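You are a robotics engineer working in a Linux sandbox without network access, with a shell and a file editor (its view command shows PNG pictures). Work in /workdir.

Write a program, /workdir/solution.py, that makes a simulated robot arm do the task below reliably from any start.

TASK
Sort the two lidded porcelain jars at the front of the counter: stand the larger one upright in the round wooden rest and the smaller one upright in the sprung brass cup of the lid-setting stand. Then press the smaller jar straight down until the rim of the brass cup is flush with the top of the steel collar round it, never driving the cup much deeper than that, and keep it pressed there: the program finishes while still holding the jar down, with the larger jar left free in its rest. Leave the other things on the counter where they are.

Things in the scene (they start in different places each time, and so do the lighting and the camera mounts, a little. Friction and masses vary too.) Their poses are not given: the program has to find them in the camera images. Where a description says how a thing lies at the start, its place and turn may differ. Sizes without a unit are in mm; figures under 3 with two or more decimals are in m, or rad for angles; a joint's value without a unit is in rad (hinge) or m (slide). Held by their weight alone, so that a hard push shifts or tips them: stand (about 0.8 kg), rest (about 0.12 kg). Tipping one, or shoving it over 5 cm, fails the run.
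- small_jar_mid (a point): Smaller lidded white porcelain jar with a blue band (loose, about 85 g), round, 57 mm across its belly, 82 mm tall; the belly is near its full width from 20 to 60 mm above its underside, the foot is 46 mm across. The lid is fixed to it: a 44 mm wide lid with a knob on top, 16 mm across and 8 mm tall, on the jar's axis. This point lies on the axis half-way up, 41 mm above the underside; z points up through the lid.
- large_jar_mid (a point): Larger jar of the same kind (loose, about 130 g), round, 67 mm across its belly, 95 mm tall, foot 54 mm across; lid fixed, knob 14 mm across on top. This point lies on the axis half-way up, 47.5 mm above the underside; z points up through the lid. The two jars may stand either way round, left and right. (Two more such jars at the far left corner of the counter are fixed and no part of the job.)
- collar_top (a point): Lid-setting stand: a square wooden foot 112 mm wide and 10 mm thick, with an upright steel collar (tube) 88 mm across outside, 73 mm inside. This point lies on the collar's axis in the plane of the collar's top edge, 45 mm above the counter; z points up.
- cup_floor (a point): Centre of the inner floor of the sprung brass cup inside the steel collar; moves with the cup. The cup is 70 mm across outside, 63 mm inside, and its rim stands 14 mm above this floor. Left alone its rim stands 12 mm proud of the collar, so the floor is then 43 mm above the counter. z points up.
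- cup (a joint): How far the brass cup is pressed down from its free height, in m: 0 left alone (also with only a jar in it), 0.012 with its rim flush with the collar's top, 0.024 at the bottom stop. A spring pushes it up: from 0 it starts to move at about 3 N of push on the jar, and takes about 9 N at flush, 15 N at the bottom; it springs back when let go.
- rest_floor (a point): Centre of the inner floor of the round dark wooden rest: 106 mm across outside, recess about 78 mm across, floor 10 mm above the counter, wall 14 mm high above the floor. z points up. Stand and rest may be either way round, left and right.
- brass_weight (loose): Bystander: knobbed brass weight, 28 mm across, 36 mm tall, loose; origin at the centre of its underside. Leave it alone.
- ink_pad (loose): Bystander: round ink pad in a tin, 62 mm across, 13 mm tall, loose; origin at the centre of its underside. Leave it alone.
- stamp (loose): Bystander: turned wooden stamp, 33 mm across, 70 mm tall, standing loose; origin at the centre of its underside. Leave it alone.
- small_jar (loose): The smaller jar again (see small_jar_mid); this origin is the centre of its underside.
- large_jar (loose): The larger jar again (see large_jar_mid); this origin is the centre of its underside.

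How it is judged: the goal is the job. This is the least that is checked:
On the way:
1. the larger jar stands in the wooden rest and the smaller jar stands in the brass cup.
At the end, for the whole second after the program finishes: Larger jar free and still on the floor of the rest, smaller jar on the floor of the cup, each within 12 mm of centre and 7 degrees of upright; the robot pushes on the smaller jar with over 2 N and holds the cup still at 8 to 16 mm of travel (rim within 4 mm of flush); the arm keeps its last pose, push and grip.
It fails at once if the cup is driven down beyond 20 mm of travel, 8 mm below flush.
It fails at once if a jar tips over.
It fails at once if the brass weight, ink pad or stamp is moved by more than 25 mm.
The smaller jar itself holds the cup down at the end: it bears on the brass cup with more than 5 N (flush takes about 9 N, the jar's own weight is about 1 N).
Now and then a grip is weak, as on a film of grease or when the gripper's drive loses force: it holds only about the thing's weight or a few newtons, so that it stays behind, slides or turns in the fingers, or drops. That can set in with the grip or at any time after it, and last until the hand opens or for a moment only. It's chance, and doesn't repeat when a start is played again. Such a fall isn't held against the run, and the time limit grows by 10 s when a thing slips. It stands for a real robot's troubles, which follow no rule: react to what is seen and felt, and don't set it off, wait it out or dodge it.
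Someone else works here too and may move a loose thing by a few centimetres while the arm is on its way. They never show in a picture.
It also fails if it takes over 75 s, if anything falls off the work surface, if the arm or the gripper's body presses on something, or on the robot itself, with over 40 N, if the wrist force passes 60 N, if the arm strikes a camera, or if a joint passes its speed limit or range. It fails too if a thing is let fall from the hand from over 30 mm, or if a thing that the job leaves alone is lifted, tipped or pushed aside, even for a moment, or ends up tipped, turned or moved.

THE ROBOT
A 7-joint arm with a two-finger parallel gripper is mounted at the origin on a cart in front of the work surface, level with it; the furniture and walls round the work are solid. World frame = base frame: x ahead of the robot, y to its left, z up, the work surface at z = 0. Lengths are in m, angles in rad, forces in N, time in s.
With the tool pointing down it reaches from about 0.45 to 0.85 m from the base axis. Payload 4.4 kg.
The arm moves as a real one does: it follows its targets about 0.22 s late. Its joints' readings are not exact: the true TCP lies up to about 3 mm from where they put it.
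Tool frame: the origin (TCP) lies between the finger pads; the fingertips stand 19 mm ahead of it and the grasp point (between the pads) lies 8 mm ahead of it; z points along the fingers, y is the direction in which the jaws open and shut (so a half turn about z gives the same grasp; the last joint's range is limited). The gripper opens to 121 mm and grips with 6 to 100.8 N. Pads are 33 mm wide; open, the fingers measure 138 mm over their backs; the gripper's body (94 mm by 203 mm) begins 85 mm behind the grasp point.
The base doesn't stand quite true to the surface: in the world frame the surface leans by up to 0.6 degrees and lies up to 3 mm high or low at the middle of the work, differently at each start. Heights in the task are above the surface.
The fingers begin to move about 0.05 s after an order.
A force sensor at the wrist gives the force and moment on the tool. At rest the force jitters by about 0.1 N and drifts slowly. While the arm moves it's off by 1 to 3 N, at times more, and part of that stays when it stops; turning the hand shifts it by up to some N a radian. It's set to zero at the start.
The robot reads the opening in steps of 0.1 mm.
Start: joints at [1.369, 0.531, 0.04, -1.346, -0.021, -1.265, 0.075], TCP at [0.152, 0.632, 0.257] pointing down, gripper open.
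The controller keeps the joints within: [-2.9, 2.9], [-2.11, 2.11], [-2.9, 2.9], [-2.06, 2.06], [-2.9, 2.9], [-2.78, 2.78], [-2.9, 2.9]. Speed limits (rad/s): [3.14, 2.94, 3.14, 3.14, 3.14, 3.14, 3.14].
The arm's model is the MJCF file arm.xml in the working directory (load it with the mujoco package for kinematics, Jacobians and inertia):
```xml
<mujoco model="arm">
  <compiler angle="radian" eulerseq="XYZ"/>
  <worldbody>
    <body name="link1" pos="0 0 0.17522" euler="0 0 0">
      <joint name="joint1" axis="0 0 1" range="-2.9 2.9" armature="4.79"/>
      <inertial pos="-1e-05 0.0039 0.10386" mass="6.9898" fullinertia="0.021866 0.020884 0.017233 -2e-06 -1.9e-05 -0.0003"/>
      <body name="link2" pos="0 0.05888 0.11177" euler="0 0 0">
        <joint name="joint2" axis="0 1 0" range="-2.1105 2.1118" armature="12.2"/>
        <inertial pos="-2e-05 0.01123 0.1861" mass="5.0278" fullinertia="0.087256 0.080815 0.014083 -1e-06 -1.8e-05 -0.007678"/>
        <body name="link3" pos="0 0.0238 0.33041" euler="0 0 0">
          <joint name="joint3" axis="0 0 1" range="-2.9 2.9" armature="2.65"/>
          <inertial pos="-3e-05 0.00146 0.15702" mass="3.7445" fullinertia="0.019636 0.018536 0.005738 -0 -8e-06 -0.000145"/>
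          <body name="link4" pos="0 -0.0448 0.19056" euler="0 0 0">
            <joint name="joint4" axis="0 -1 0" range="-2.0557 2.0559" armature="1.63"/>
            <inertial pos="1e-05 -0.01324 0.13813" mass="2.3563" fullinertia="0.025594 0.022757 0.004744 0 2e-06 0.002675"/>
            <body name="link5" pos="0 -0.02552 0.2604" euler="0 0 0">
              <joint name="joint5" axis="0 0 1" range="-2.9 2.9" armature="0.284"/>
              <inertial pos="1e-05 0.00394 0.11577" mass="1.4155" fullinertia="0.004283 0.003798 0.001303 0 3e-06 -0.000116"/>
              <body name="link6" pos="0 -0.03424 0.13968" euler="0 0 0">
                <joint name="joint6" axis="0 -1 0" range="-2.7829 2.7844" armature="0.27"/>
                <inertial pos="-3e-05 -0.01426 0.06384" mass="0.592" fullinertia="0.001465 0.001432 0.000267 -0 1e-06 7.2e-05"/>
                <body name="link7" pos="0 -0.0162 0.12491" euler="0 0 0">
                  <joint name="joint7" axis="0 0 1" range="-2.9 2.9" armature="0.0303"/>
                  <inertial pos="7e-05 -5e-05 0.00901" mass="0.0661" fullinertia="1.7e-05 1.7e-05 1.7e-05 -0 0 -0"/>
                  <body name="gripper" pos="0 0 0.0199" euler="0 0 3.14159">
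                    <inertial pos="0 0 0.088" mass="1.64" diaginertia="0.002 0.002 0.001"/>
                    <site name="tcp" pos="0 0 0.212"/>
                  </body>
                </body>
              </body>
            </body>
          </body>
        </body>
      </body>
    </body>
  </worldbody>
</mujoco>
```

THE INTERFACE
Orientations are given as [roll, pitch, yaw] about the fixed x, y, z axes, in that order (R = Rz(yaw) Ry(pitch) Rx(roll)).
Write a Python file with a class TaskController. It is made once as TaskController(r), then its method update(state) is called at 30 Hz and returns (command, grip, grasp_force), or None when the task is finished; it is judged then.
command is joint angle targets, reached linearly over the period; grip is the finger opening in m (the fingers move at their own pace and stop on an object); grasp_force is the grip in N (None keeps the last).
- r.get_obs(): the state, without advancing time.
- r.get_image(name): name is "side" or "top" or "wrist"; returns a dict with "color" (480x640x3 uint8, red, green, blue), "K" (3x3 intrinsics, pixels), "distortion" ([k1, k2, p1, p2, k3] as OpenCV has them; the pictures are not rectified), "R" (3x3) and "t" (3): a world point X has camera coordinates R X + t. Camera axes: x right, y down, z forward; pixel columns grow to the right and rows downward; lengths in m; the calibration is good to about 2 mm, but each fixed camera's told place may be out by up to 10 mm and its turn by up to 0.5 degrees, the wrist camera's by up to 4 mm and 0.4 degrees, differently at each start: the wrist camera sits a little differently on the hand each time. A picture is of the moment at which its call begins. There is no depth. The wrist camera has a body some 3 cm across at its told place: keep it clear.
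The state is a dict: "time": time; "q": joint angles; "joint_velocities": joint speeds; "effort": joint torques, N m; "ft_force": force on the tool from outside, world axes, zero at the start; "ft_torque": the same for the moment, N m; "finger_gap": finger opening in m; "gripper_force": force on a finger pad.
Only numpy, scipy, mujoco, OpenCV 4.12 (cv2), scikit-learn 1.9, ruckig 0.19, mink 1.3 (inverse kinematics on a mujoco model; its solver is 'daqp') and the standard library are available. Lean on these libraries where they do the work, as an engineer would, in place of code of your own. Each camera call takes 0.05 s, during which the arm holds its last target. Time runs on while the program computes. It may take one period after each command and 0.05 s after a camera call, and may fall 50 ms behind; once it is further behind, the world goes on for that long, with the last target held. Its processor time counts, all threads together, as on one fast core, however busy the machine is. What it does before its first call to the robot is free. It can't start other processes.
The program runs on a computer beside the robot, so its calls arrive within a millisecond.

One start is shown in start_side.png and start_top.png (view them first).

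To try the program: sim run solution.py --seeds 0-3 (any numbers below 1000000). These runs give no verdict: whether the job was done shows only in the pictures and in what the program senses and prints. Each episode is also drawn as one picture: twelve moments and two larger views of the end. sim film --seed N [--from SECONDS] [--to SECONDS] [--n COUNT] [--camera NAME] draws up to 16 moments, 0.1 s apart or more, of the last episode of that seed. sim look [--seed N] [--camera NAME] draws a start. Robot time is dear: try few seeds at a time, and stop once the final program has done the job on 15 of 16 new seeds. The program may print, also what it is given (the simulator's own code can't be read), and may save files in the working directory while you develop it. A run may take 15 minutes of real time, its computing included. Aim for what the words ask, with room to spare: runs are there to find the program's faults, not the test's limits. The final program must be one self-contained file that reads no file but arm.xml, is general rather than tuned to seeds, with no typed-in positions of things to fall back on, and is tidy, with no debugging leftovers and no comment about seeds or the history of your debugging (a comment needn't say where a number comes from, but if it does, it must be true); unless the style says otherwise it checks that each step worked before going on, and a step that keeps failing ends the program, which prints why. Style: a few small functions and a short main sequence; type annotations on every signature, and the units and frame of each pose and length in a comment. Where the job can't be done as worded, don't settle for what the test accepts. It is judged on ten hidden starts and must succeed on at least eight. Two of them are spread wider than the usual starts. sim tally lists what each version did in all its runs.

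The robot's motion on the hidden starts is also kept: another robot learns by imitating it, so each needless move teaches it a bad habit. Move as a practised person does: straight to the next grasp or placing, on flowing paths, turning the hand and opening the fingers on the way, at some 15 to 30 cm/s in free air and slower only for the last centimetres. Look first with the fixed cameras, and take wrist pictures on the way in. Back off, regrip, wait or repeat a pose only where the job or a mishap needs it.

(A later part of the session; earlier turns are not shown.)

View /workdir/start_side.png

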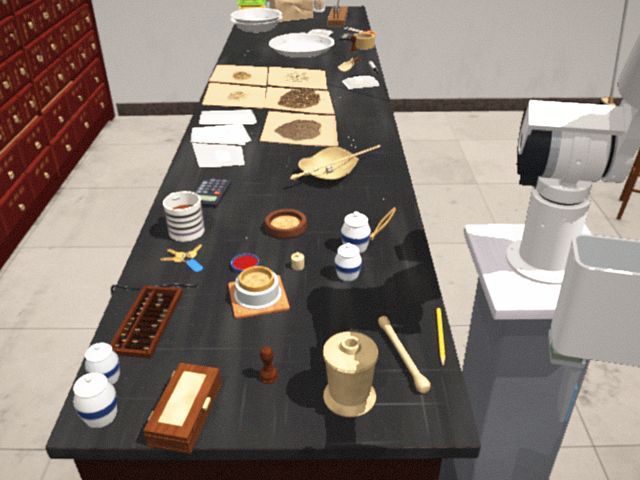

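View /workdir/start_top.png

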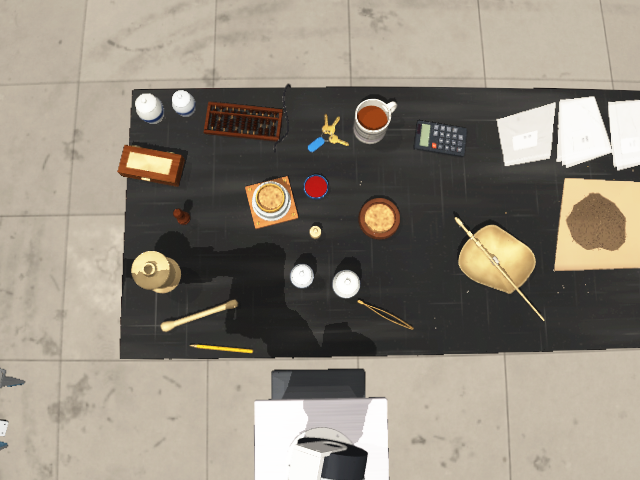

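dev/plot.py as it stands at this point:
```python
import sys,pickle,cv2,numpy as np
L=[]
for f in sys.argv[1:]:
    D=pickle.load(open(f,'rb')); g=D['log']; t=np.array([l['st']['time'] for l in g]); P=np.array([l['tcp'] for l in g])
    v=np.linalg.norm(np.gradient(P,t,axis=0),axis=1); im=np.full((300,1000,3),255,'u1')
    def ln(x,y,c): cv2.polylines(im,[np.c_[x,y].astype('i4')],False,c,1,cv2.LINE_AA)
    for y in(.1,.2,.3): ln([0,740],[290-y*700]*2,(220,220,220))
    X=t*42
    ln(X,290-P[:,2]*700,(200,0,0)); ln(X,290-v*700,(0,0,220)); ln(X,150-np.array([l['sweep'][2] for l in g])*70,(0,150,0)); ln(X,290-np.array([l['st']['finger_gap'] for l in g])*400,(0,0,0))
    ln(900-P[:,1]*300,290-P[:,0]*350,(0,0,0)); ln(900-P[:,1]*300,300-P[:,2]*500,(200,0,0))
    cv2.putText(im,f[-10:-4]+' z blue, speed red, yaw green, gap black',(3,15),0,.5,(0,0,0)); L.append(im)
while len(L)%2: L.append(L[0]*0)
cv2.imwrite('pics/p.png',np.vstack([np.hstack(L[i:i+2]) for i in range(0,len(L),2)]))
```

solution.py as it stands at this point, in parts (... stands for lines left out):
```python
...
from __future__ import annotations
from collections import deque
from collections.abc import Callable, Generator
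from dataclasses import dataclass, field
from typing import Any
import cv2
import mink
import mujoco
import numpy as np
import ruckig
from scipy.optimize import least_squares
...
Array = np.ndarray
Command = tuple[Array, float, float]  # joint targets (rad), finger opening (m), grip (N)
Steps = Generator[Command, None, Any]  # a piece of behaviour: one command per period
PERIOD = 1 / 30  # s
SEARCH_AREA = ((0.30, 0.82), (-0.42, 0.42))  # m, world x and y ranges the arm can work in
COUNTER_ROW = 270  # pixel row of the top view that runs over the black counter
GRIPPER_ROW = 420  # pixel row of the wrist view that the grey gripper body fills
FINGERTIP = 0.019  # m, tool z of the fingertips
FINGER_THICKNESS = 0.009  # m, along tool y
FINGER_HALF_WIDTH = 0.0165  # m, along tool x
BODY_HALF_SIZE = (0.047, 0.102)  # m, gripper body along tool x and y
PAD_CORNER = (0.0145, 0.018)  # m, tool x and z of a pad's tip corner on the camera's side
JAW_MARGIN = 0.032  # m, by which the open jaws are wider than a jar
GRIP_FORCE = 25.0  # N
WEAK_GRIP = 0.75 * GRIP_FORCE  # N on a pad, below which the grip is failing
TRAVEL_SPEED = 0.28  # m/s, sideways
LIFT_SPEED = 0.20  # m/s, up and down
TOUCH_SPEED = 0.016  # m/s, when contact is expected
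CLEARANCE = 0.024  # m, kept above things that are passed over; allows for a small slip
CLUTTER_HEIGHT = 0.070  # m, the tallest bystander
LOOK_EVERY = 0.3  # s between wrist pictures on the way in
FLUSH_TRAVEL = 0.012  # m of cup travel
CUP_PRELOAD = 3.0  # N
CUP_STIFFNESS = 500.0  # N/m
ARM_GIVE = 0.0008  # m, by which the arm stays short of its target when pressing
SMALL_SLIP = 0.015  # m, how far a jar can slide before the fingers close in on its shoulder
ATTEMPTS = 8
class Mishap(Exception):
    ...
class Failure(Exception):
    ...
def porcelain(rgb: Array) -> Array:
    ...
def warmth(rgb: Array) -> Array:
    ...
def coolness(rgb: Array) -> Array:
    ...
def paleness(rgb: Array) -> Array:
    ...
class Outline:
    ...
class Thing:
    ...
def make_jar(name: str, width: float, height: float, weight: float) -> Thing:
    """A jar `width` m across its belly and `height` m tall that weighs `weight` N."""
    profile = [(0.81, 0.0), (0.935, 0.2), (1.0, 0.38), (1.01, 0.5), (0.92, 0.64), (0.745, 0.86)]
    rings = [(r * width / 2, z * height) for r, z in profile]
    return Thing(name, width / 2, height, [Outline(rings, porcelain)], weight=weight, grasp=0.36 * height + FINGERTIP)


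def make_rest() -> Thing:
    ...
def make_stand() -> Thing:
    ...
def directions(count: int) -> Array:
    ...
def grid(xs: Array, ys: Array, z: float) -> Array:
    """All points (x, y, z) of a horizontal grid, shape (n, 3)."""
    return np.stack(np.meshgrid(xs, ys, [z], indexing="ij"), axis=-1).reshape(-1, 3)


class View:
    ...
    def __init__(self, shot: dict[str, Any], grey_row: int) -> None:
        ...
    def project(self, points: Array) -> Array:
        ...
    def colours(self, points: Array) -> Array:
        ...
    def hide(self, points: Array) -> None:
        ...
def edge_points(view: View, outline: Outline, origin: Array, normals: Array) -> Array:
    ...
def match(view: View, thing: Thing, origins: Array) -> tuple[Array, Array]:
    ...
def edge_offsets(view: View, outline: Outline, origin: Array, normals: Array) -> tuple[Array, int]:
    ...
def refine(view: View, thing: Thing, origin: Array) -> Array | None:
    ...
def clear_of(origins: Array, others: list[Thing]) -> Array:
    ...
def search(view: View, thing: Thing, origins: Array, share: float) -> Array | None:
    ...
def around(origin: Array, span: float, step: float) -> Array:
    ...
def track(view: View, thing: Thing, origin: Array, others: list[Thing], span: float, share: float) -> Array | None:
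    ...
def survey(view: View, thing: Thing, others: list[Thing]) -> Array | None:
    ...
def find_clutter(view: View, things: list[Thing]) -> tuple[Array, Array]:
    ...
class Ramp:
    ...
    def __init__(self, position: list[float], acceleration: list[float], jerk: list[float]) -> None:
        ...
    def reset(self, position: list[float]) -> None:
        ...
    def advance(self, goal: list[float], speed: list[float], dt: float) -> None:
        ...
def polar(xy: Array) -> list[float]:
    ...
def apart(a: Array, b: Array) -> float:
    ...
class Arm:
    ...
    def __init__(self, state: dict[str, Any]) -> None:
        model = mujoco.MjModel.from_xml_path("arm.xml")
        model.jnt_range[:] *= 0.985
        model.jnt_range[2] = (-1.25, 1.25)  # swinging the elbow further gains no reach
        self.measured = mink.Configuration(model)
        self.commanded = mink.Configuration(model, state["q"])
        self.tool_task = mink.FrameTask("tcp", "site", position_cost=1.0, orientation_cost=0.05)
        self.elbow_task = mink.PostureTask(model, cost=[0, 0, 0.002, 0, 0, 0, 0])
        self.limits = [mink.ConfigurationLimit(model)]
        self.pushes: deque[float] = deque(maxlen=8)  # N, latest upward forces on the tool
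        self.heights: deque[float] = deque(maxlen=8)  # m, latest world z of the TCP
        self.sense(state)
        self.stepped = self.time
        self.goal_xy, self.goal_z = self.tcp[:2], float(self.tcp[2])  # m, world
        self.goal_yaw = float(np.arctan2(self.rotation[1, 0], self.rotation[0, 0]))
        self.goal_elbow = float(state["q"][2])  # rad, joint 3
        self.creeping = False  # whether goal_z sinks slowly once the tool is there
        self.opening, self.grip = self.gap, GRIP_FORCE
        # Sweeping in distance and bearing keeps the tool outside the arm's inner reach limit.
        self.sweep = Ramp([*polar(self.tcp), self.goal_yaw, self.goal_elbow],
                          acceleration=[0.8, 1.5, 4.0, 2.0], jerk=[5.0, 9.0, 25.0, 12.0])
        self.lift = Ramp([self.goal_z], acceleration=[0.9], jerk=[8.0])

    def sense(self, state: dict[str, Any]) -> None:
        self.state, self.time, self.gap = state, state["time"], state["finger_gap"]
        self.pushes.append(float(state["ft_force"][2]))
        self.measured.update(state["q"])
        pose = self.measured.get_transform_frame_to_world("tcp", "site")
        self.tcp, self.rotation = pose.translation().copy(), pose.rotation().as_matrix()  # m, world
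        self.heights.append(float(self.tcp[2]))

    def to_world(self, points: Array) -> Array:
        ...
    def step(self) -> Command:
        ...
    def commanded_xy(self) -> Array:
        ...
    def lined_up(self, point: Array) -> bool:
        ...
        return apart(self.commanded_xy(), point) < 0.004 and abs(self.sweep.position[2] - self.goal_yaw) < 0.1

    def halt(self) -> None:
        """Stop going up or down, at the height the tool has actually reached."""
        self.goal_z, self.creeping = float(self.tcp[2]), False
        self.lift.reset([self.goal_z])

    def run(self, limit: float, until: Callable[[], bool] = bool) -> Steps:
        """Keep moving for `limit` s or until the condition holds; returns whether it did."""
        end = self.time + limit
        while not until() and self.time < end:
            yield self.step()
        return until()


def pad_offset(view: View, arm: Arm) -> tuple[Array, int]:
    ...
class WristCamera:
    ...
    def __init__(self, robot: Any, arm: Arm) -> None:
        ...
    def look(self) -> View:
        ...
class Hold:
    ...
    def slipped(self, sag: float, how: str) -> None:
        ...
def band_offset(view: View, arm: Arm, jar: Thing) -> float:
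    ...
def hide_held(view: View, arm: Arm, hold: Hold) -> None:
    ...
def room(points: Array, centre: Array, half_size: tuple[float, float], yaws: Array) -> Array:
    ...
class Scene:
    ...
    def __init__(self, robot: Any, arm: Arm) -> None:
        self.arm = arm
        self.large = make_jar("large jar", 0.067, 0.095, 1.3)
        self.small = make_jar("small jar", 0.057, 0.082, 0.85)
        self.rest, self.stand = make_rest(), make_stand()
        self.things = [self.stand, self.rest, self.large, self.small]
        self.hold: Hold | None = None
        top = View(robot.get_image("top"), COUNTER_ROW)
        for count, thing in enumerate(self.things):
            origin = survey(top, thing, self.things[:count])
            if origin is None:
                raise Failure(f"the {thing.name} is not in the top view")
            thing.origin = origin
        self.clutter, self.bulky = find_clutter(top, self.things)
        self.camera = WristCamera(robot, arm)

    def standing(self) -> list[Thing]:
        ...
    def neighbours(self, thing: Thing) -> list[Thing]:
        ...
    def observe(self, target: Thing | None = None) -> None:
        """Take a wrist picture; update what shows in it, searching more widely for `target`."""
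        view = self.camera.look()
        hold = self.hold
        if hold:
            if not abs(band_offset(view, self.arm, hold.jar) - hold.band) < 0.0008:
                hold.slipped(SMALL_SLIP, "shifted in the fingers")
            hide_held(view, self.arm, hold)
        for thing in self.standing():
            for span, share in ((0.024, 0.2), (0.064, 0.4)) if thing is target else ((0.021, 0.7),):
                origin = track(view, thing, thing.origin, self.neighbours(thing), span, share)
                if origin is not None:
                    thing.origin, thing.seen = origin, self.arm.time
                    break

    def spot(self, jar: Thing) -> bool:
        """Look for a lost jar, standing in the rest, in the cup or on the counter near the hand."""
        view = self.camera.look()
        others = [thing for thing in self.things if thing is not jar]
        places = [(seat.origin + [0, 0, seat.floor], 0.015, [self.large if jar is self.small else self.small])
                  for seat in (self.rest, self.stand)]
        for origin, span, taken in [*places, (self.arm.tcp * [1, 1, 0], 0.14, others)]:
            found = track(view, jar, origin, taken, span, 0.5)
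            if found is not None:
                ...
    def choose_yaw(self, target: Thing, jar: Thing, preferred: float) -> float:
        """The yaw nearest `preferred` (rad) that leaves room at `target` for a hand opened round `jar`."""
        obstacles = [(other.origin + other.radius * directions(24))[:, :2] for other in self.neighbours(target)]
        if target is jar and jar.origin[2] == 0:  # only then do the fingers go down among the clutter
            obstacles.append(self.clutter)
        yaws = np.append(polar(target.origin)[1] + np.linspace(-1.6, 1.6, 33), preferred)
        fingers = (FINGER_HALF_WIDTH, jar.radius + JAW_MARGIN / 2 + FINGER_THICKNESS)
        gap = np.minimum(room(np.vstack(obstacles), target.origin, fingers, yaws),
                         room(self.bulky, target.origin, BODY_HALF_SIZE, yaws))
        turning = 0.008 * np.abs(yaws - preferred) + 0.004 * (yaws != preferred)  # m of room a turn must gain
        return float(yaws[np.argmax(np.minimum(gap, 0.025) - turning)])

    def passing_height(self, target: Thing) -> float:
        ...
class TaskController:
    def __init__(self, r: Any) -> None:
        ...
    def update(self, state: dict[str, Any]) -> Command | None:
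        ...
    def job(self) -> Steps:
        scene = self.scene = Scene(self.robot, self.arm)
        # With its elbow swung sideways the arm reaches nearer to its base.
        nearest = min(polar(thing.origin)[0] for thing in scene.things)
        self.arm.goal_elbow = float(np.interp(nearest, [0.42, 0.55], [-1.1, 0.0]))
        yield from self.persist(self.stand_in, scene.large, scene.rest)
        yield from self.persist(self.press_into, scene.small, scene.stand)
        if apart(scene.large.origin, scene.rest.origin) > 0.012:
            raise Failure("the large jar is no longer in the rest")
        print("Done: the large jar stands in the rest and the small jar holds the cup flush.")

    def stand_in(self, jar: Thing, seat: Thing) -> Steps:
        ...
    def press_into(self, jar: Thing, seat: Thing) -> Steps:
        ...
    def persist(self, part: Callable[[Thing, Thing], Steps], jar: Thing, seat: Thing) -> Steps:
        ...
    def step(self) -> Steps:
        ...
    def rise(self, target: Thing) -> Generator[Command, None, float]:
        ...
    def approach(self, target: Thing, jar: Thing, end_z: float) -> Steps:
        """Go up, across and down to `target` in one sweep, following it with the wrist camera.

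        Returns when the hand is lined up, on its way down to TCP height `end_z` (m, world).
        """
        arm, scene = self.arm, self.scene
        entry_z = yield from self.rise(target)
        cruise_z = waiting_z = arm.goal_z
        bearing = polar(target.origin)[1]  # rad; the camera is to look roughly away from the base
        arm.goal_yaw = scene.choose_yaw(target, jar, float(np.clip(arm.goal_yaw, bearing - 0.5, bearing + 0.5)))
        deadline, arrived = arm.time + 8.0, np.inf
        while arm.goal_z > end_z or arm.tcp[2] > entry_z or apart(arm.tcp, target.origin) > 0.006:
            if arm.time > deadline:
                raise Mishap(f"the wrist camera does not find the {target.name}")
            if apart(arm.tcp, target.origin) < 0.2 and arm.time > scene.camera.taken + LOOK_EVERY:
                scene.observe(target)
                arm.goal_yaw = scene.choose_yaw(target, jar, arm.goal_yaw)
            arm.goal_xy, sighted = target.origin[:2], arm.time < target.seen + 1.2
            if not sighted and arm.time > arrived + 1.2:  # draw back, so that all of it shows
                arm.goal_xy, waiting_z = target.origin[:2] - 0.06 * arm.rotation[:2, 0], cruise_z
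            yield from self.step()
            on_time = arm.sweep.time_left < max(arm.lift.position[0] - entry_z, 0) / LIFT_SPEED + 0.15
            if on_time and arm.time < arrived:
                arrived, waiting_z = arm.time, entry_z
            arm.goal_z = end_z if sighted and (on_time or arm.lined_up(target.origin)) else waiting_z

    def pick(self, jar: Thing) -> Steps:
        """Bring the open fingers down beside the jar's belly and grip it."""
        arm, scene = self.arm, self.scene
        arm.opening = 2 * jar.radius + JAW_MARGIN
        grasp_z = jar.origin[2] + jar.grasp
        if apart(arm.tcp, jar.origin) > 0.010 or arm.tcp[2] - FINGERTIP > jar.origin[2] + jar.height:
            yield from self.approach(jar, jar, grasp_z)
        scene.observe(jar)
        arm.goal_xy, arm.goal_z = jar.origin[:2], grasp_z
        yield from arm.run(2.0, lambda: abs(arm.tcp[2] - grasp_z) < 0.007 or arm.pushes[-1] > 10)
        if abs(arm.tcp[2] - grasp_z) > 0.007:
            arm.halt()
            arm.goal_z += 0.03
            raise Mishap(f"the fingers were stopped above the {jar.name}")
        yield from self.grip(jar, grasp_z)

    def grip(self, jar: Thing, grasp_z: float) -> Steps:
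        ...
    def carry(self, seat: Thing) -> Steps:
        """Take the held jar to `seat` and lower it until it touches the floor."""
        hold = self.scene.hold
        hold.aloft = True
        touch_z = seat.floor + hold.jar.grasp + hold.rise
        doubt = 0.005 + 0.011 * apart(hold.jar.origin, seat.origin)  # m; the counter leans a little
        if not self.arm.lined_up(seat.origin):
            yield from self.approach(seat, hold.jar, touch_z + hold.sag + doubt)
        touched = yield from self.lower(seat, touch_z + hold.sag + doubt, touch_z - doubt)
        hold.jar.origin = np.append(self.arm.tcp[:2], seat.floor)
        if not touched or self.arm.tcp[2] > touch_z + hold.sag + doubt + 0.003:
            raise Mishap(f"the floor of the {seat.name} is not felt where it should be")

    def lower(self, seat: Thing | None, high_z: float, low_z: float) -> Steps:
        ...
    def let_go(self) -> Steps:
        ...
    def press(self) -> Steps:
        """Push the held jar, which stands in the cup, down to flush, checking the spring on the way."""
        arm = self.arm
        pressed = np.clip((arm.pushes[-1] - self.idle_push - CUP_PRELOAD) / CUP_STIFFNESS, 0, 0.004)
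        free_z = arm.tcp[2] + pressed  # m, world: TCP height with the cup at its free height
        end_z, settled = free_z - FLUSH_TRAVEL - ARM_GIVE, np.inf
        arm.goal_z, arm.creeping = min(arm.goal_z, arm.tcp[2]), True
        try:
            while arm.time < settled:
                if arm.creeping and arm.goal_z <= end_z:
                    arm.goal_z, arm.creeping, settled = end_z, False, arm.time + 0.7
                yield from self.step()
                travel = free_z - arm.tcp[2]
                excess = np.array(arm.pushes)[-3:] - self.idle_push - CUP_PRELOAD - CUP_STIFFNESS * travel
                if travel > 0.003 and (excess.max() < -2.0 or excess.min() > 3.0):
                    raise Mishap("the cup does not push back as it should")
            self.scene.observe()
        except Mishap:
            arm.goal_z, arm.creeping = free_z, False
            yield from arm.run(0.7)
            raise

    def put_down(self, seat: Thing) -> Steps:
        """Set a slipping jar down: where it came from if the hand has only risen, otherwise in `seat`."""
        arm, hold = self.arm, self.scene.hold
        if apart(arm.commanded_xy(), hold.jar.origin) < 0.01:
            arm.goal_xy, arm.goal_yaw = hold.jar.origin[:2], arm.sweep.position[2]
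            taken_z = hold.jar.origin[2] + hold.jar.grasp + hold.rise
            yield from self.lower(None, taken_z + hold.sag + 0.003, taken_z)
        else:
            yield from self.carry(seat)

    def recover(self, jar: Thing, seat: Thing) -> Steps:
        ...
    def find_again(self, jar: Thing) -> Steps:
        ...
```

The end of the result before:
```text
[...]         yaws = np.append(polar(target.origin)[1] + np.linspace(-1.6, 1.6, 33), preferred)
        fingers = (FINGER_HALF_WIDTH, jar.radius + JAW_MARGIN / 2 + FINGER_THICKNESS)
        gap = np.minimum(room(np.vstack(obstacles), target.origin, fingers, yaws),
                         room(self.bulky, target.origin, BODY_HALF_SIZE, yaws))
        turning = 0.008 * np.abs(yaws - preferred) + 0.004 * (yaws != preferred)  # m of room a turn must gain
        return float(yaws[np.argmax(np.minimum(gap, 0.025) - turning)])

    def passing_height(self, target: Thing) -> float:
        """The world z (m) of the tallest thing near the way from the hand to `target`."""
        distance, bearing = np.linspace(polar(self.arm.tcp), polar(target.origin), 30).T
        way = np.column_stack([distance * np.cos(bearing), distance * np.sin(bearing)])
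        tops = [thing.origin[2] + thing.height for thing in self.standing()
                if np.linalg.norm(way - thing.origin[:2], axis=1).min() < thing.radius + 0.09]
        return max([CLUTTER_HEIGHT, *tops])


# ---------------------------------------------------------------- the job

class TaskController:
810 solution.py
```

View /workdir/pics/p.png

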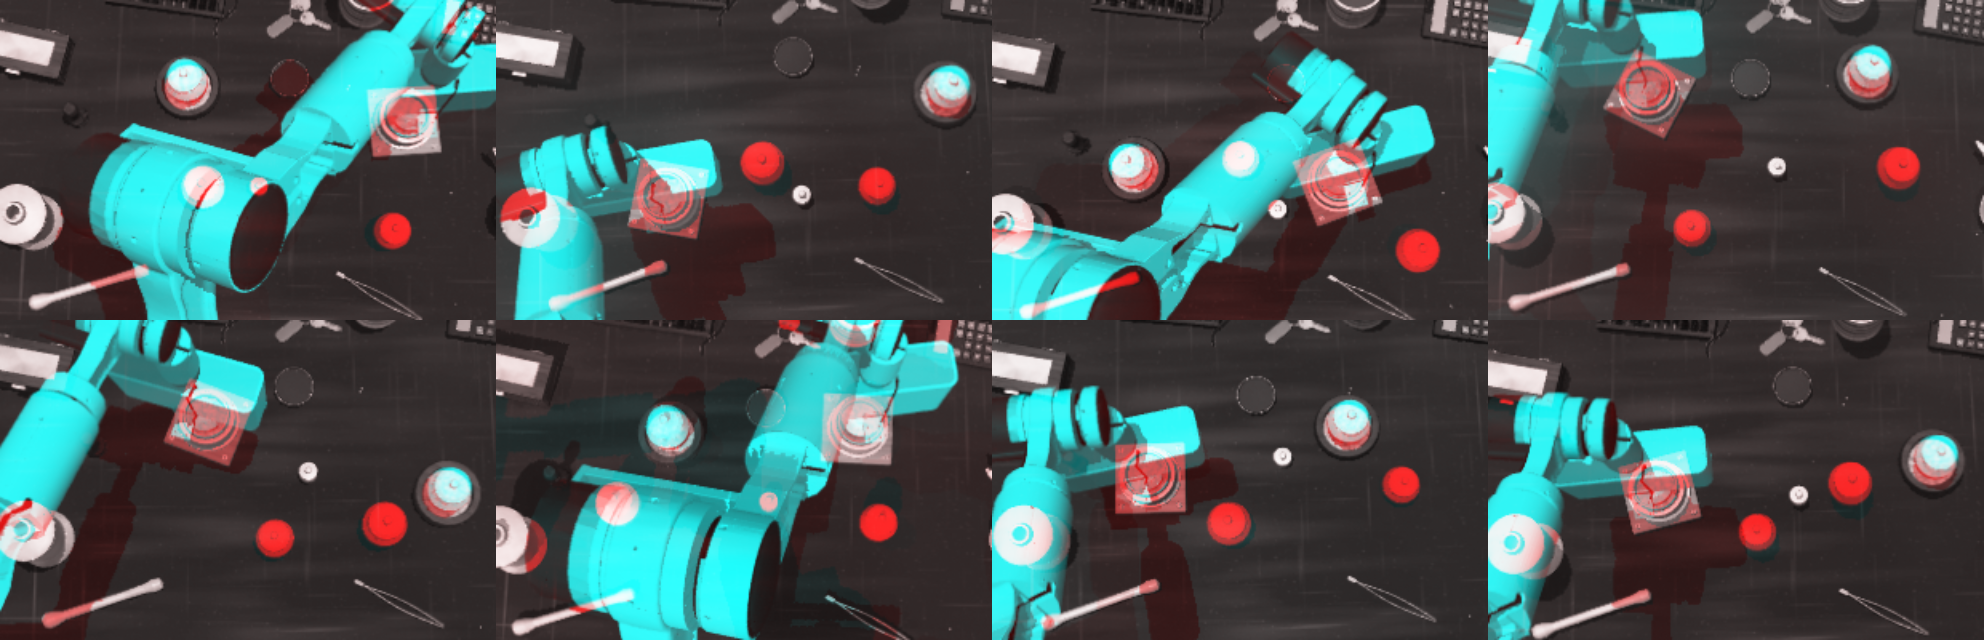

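```bash
cd /workdir; python - <<'E'
s=open('solution.py').read()
def rep(a,b):
    global s
    assert s.count(a)==1,a
    s=s.replace(a,b)
rep("""                if origin is not None:
                    thing.origin, thing.seen = origin, self.arm.time
                    break
""","""                if origin is not None:
                    if thing is not target and thing.seen < 0 and not self.aligned:
                        self.align(origin - thing.origin)
                    thing.origin, thing.seen = origin, self.arm.time
                    break

    def align(self, error: Array) -> None:
        \"\"\"Shift all that only the top camera has seen by that camera's `error` (m, world).\"\"\"
        self.clutter, self.bulky, self.aligned = self.clutter + error[:2], self.bulky + error[:2], True
        for thing in self.things:
            if thing.seen < 0:
                thing.origin = thing.origin + error
""")
rep("""        self.camera = WristCamera(robot, arm)
""","""        self.aligned = False  # whether the top camera's error has been taken out
        self.camera = WristCamera(robot, arm)
""")
rep("np.minimum(gap, 0.025)","np.minimum(gap, 0.028)")
rep("until: Callable[[], bool] = bool)","until: Callable[[], bool] = lambda: False)")
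rep("  # swinging the elbow further gains no reach","  # rad; swinging the elbow further gains little reach")
rep("    profile = [(0.81","    # (radius, height) as shares of the belly's radius and of the jar's height, from the foot to the lid\n    profile = [(0.81")
rep("""        # Sweeping in distance and bearing keeps the tool outside the arm's inner reach limit.
""","""        # Sweeping in distance and bearing keeps the tool outside the arm's inner reach limit.
        # The sweep is [distance (m), bearing (rad), yaw (rad), elbow (rad)]; the lift is [world z (m)].
""")
rep("self.opening, self.grip = self.gap, GRIP_FORCE","self.opening, self.grip = self.gap, GRIP_FORCE  # m, N")
rep("self.stepped = self.time\n","self.stepped = self.time  # s, time of the latest command\n")
rep("""    def sense(self, state: dict[str, Any]) -> None:
""","""    def sense(self, state: dict[str, Any]) -> None:
        \"\"\"Take in the robot's state: time (s), finger gap (m), wrist force and tool pose.\"\"\"
""")
rep("All points (x, y, z) of a horizontal grid,","All points (m, world) of a horizontal grid,")
rep("# With its elbow swung sideways the arm reaches nearer to its base.","# With its elbow swung sideways (rad) the arm reaches nearer to its base (m).")
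rep("""        touch_z = seat.floor + hold.jar.grasp + hold.rise
""","""        touch_z = seat.floor + hold.jar.grasp + hold.rise  # m, world: TCP height at touchdown
""")
rep("""        grasp_z = jar.origin[2] + jar.grasp
""","""        grasp_z = jar.origin[2] + jar.grasp  # m, world
""")
rep("taken_z = hold.jar.origin[2] + hold.jar.grasp + hold.rise","taken_z = hold.jar.origin[2] + hold.jar.grasp + hold.rise  # m, world: TCP height at the grasp")
rep("travel = free_z - arm.tcp[2]","travel = free_z - arm.tcp[2]  # m")
rep("CUP_STIFFNESS * travel\n","CUP_STIFFNESS * travel  # N\n")
rep("/ CUP_STIFFNESS, 0, 0.004)","/ CUP_STIFFNESS, 0, 0.004)  # m")
rep("cruise_z = waiting_z = arm.goal_z","cruise_z = waiting_z = arm.goal_z  # m, world")
open('solution.py','w').write(s)
E
awk 'length>120' solution.py; sim run solution.py --seeds 200-207 --film | cut -c1-200
```

```text
seed 200: ran (16.15 s, 0.08 s of it while the program computed)
  peaks (forces smoothed over 0.04 s; joint_speed as a share of its limit): {'wrist_N': 17.72, 'joint_speed': 0.25}
  printed:
    Done: the large jar stands in the rest and the small jar holds the cup flush.
seed 201: ran (16.15 s, 0.12 s of it while the program computed)
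  peaks (forces smoothed over 0.04 s; joint_speed as a share of its limit): {'wrist_N': 15.13, 'joint_speed': 0.31}
  printed:
    Done: the large jar stands in the rest and the small jar holds the cup flush.
seed 202: ran (18.68 s, 0.12 s of it while the program computed)
  peaks (forces smoothed over 0.04 s; joint_speed as a share of its limit): {'wrist_N': 18.93, 'joint_speed': 0.18}
  printed:
    6.7 s: the large jar is held too weakly.
    10.4 s: the small jar is held too weakly.
    11.6 s: the small jar is held too weakly.
    Done: the large jar stands in the rest and the small jar holds the cup flush.
seed 203: ran (19.56 s, 0.11 s of it while the program computed)
  peaks (forces smoothed over 0.04 s; joint_speed as a share of its limit): {'wrist_N': 11.04, 'joint_speed': 0.28}; upsets: ['large_jar was moved 23 mm at 3.6 s']
  printed:
    12.8 s: the small jar is held too weakly.
    Done: the large jar stands in the rest and the small jar holds the cup flush.
seed 204: ran (15.54 s, 0.11 s of it while the program computed)
  peaks (forces smoothed over 0.04 s; joint_speed as a share of its limit): {'wrist_N': 25.34, 'joint_speed': 0.26}
  printed:
    Done: the large jar stands in the rest and the small jar holds the cup flush.
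seed 205: ran (15.9 s)
  peaks (forces smoothed over 0.04 s; joint_speed as a share of its limit): {'wrist_N': 14.78, 'joint_speed': 0.38}; upsets: ['large_jar was moved 21 mm at 3.4 s']
  printed:
    Done: the large jar stands in the rest and the small jar holds the cup flush.
seed 206: ran (19.4 s, 0.12 s of it while the program computed)
  peaks (forces smoothed over 0.04 s; joint_speed as a share of its limit): {'wrist_N': 19.38, 'joint_speed': 0.26}; upsets: ['large_jar was moved 22 mm at 3.9 s']
  printed:
    15.4 s: the small jar is held too weakly.
    Done: the large jar stands in the rest and the small jar holds the cup flush.
seed 207: ran (15.57 s, 0.11 s of it while the program computed)
  peaks (forces smoothed over 0.04 s; joint_speed as a share of its limit): {'wrist_N': 18.12, 'joint_speed': 0.24}; upsets: ['large_jar was moved 16 mm at 2.5 s']
  printed:
    Done: the large jar stands in the rest and the small jar holds the cup flush.
seed 200 drawn, picture: /workdir/pics/film_54_200.png
seed 201 drawn, picture: /workdir/pics/film_54_201.png
seed 202 drawn, picture: /workdir/pics/film_54_202.png
seed 203 drawn, picture: /workdir/pics/film_54_203.png
seed 204 drawn, picture: /workdir/pics/film_54_204.png
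seed 205 drawn, picture: /workdir/pics/film_54_205.png
seed 206 drawn, picture: /workdir/pics/film_54_206.png
seed 207 drawn, picture: /workdir/pics/film_54_207.png
8 run
```

```bash
cd /workdir; sim run solution.py --seeds 208-215 --film | grep -v drawn | cut -c1-200; python - <<'E'
import glob,cv2,numpy as np
L=[]
for s in range(200,216):
    im=cv2.imread(glob.glob(f'pics/film_*_{s}.png')[0]); x=np.hstack([im[790:1000,170:430],im[800:1010,780:1020]])
    x=np.clip(x*1.5,0,255).astype('u1'); cv2.putText(x,str(s),(3,15),0,.6,(0,255,255),2); L.append(x)
cv2.imwrite('pics/p.png',np.vstack([np.hstack(L[i:i+4]) for i in range(0,16,4)]))
E
```

View /workdir/pics/p.png

```text
seed 208: ran (15.97 s, 0.15 s of it while the program computed)
  peaks (forces smoothed over 0.04 s; joint_speed as a share of its limit): {'wrist_N': 14.4, 'joint_speed': 0.27}
  printed:
    Done: the large jar stands in the rest and the small jar holds the cup flush.
seed 209: ran (15.43 s, 0.07 s of it while the program computed)
  peaks (forces smoothed over 0.04 s; joint_speed as a share of its limit): {'wrist_N': 16.35, 'joint_speed': 0.24}
  printed:
    Done: the large jar stands in the rest and the small jar holds the cup flush.
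seed 210: ran (16.86 s, 0.06 s of it while the program computed)
  peaks (forces smoothed over 0.04 s; joint_speed as a share of its limit): {'wrist_N': 17.8, 'joint_speed': 0.26}; upsets: ['large_jar was moved 23 mm at 2.6 s']
  printed:
    10.7 s: the small jar is held too weakly.
    Done: the large jar stands in the rest and the small jar holds the cup flush.
seed 211: ran (16.01 s, 0.14 s of it while the program computed)
  peaks (forces smoothed over 0.04 s; joint_speed as a share of its limit): {'wrist_N': 14.37, 'joint_speed': 0.23}; upsets: ['large_jar was moved 22 mm at 2.9 s']
  printed:
    Done: the large jar stands in the rest and the small jar holds the cup flush.
seed 212: ran (17.92 s, 0.09 s of it while the program computed)
  peaks (forces smoothed over 0.04 s; joint_speed as a share of its limit): {'wrist_N': 10.52, 'joint_speed': 0.26}
  printed:
    Done: the large jar stands in the rest and the small jar holds the cup flush.
seed 213: ran (20.59 s, 0.09 s of it while the program computed)
  peaks (forces smoothed over 0.04 s; joint_speed as a share of its limit): {'wrist_N': 17.55, 'joint_speed': 0.21}
  printed:
    11.3 s: the small jar is held too weakly.
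    Done: the large jar stands in the rest and the small jar holds the cup flush.
seed 214: ran (15.97 s, 0.09 s of it while the program computed)
  peaks (forces smoothed over 0.04 s; joint_speed as a share of its limit): {'wrist_N': 15.72, 'joint_speed': 0.2}; upsets: ['large_jar was moved 24 mm at 3.9 s']
  printed:
    Done: the large jar stands in the rest and the small jar holds the cup flush.
seed 215: ran (17.92 s, 0.08 s of it while the program computed)
  peaks (forces smoothed over 0.04 s; joint_speed as a share of its limit): {'wrist_N': 18.9, 'joint_speed': 0.23}; upsets: ['large_jar was moved 25 mm at 3.6 s']
  printed:
    11.6 s: the small jar is held too weakly.
    Done: the large jar stands in the rest and the small jar holds the cup flush.
8 run
```

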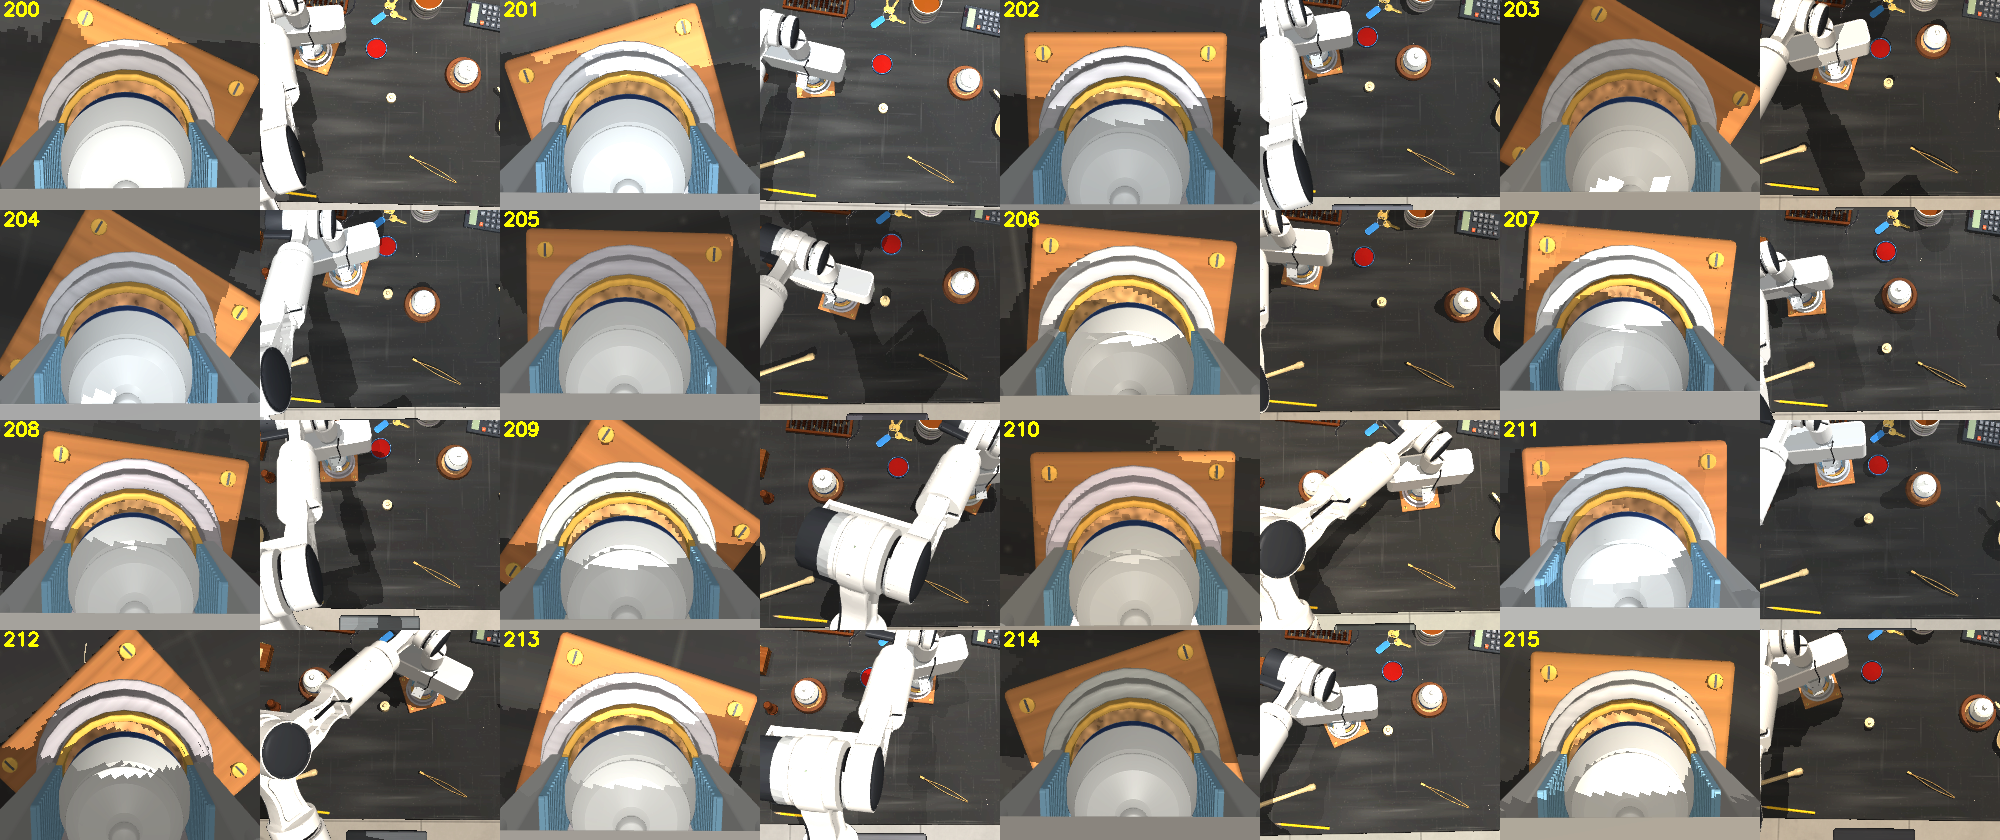

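```bash
cd /workdir; sim tally | tail -30; grep -nE "seed|open\(|pickle|TODO" solution.py; rm -rf old data __pycache__ dev/__pycache__; ls
```

```text
version 1, dev/cap.py: 12 runs, on seeds 0-11; peak wrist force 0 N, highest fall 0 mm, largest shift of a thing to be left alone 0 mm
version 2, dev/explore.py: 1 runs, on seeds 3; peak wrist force 3 N, highest fall 0 mm, largest shift of a thing to be left alone 0 mm
version 3, dev/logged.py: 2 runs, on seeds 2-3; peak wrist force 17 N, highest fall 0 mm, largest shift of a thing to be left alone 0 mm
version 4, dev/logged.py: 4 runs, on seeds 4-7; peak wrist force 19 N, highest fall 48 mm, largest shift of a thing to be left alone 0 mm
version 5, dev/logged.py: 8 runs, on seeds 7-14; peak wrist force 15 N, highest fall 0 mm, largest shift of a thing to be left alone 0 mm
version 6, dev/logged.py: 6 runs, on seeds 15-20; peak wrist force 21 N, highest fall 72 mm, largest shift of a thing to be left alone 6 mm
version 7, dev/logged.py: 5 runs, on seeds 21-25; peak wrist force 18 N, highest fall 0 mm, largest shift of a thing to be left alone 0 mm
version 8, dev/logged.py: 8 runs, on seeds 100-107; peak wrist force 19 N, highest fall 0 mm, largest shift of a thing to be left alone 0 mm
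version 9, solution.py as it stands: 16 runs, on seeds 200-215; peak wrist force 25 N, highest fall 1 mm, largest shift of a thing to be left alone 0 mm
arm.xml
dev
pics
solution.py
start_side.png
start_top.png
```

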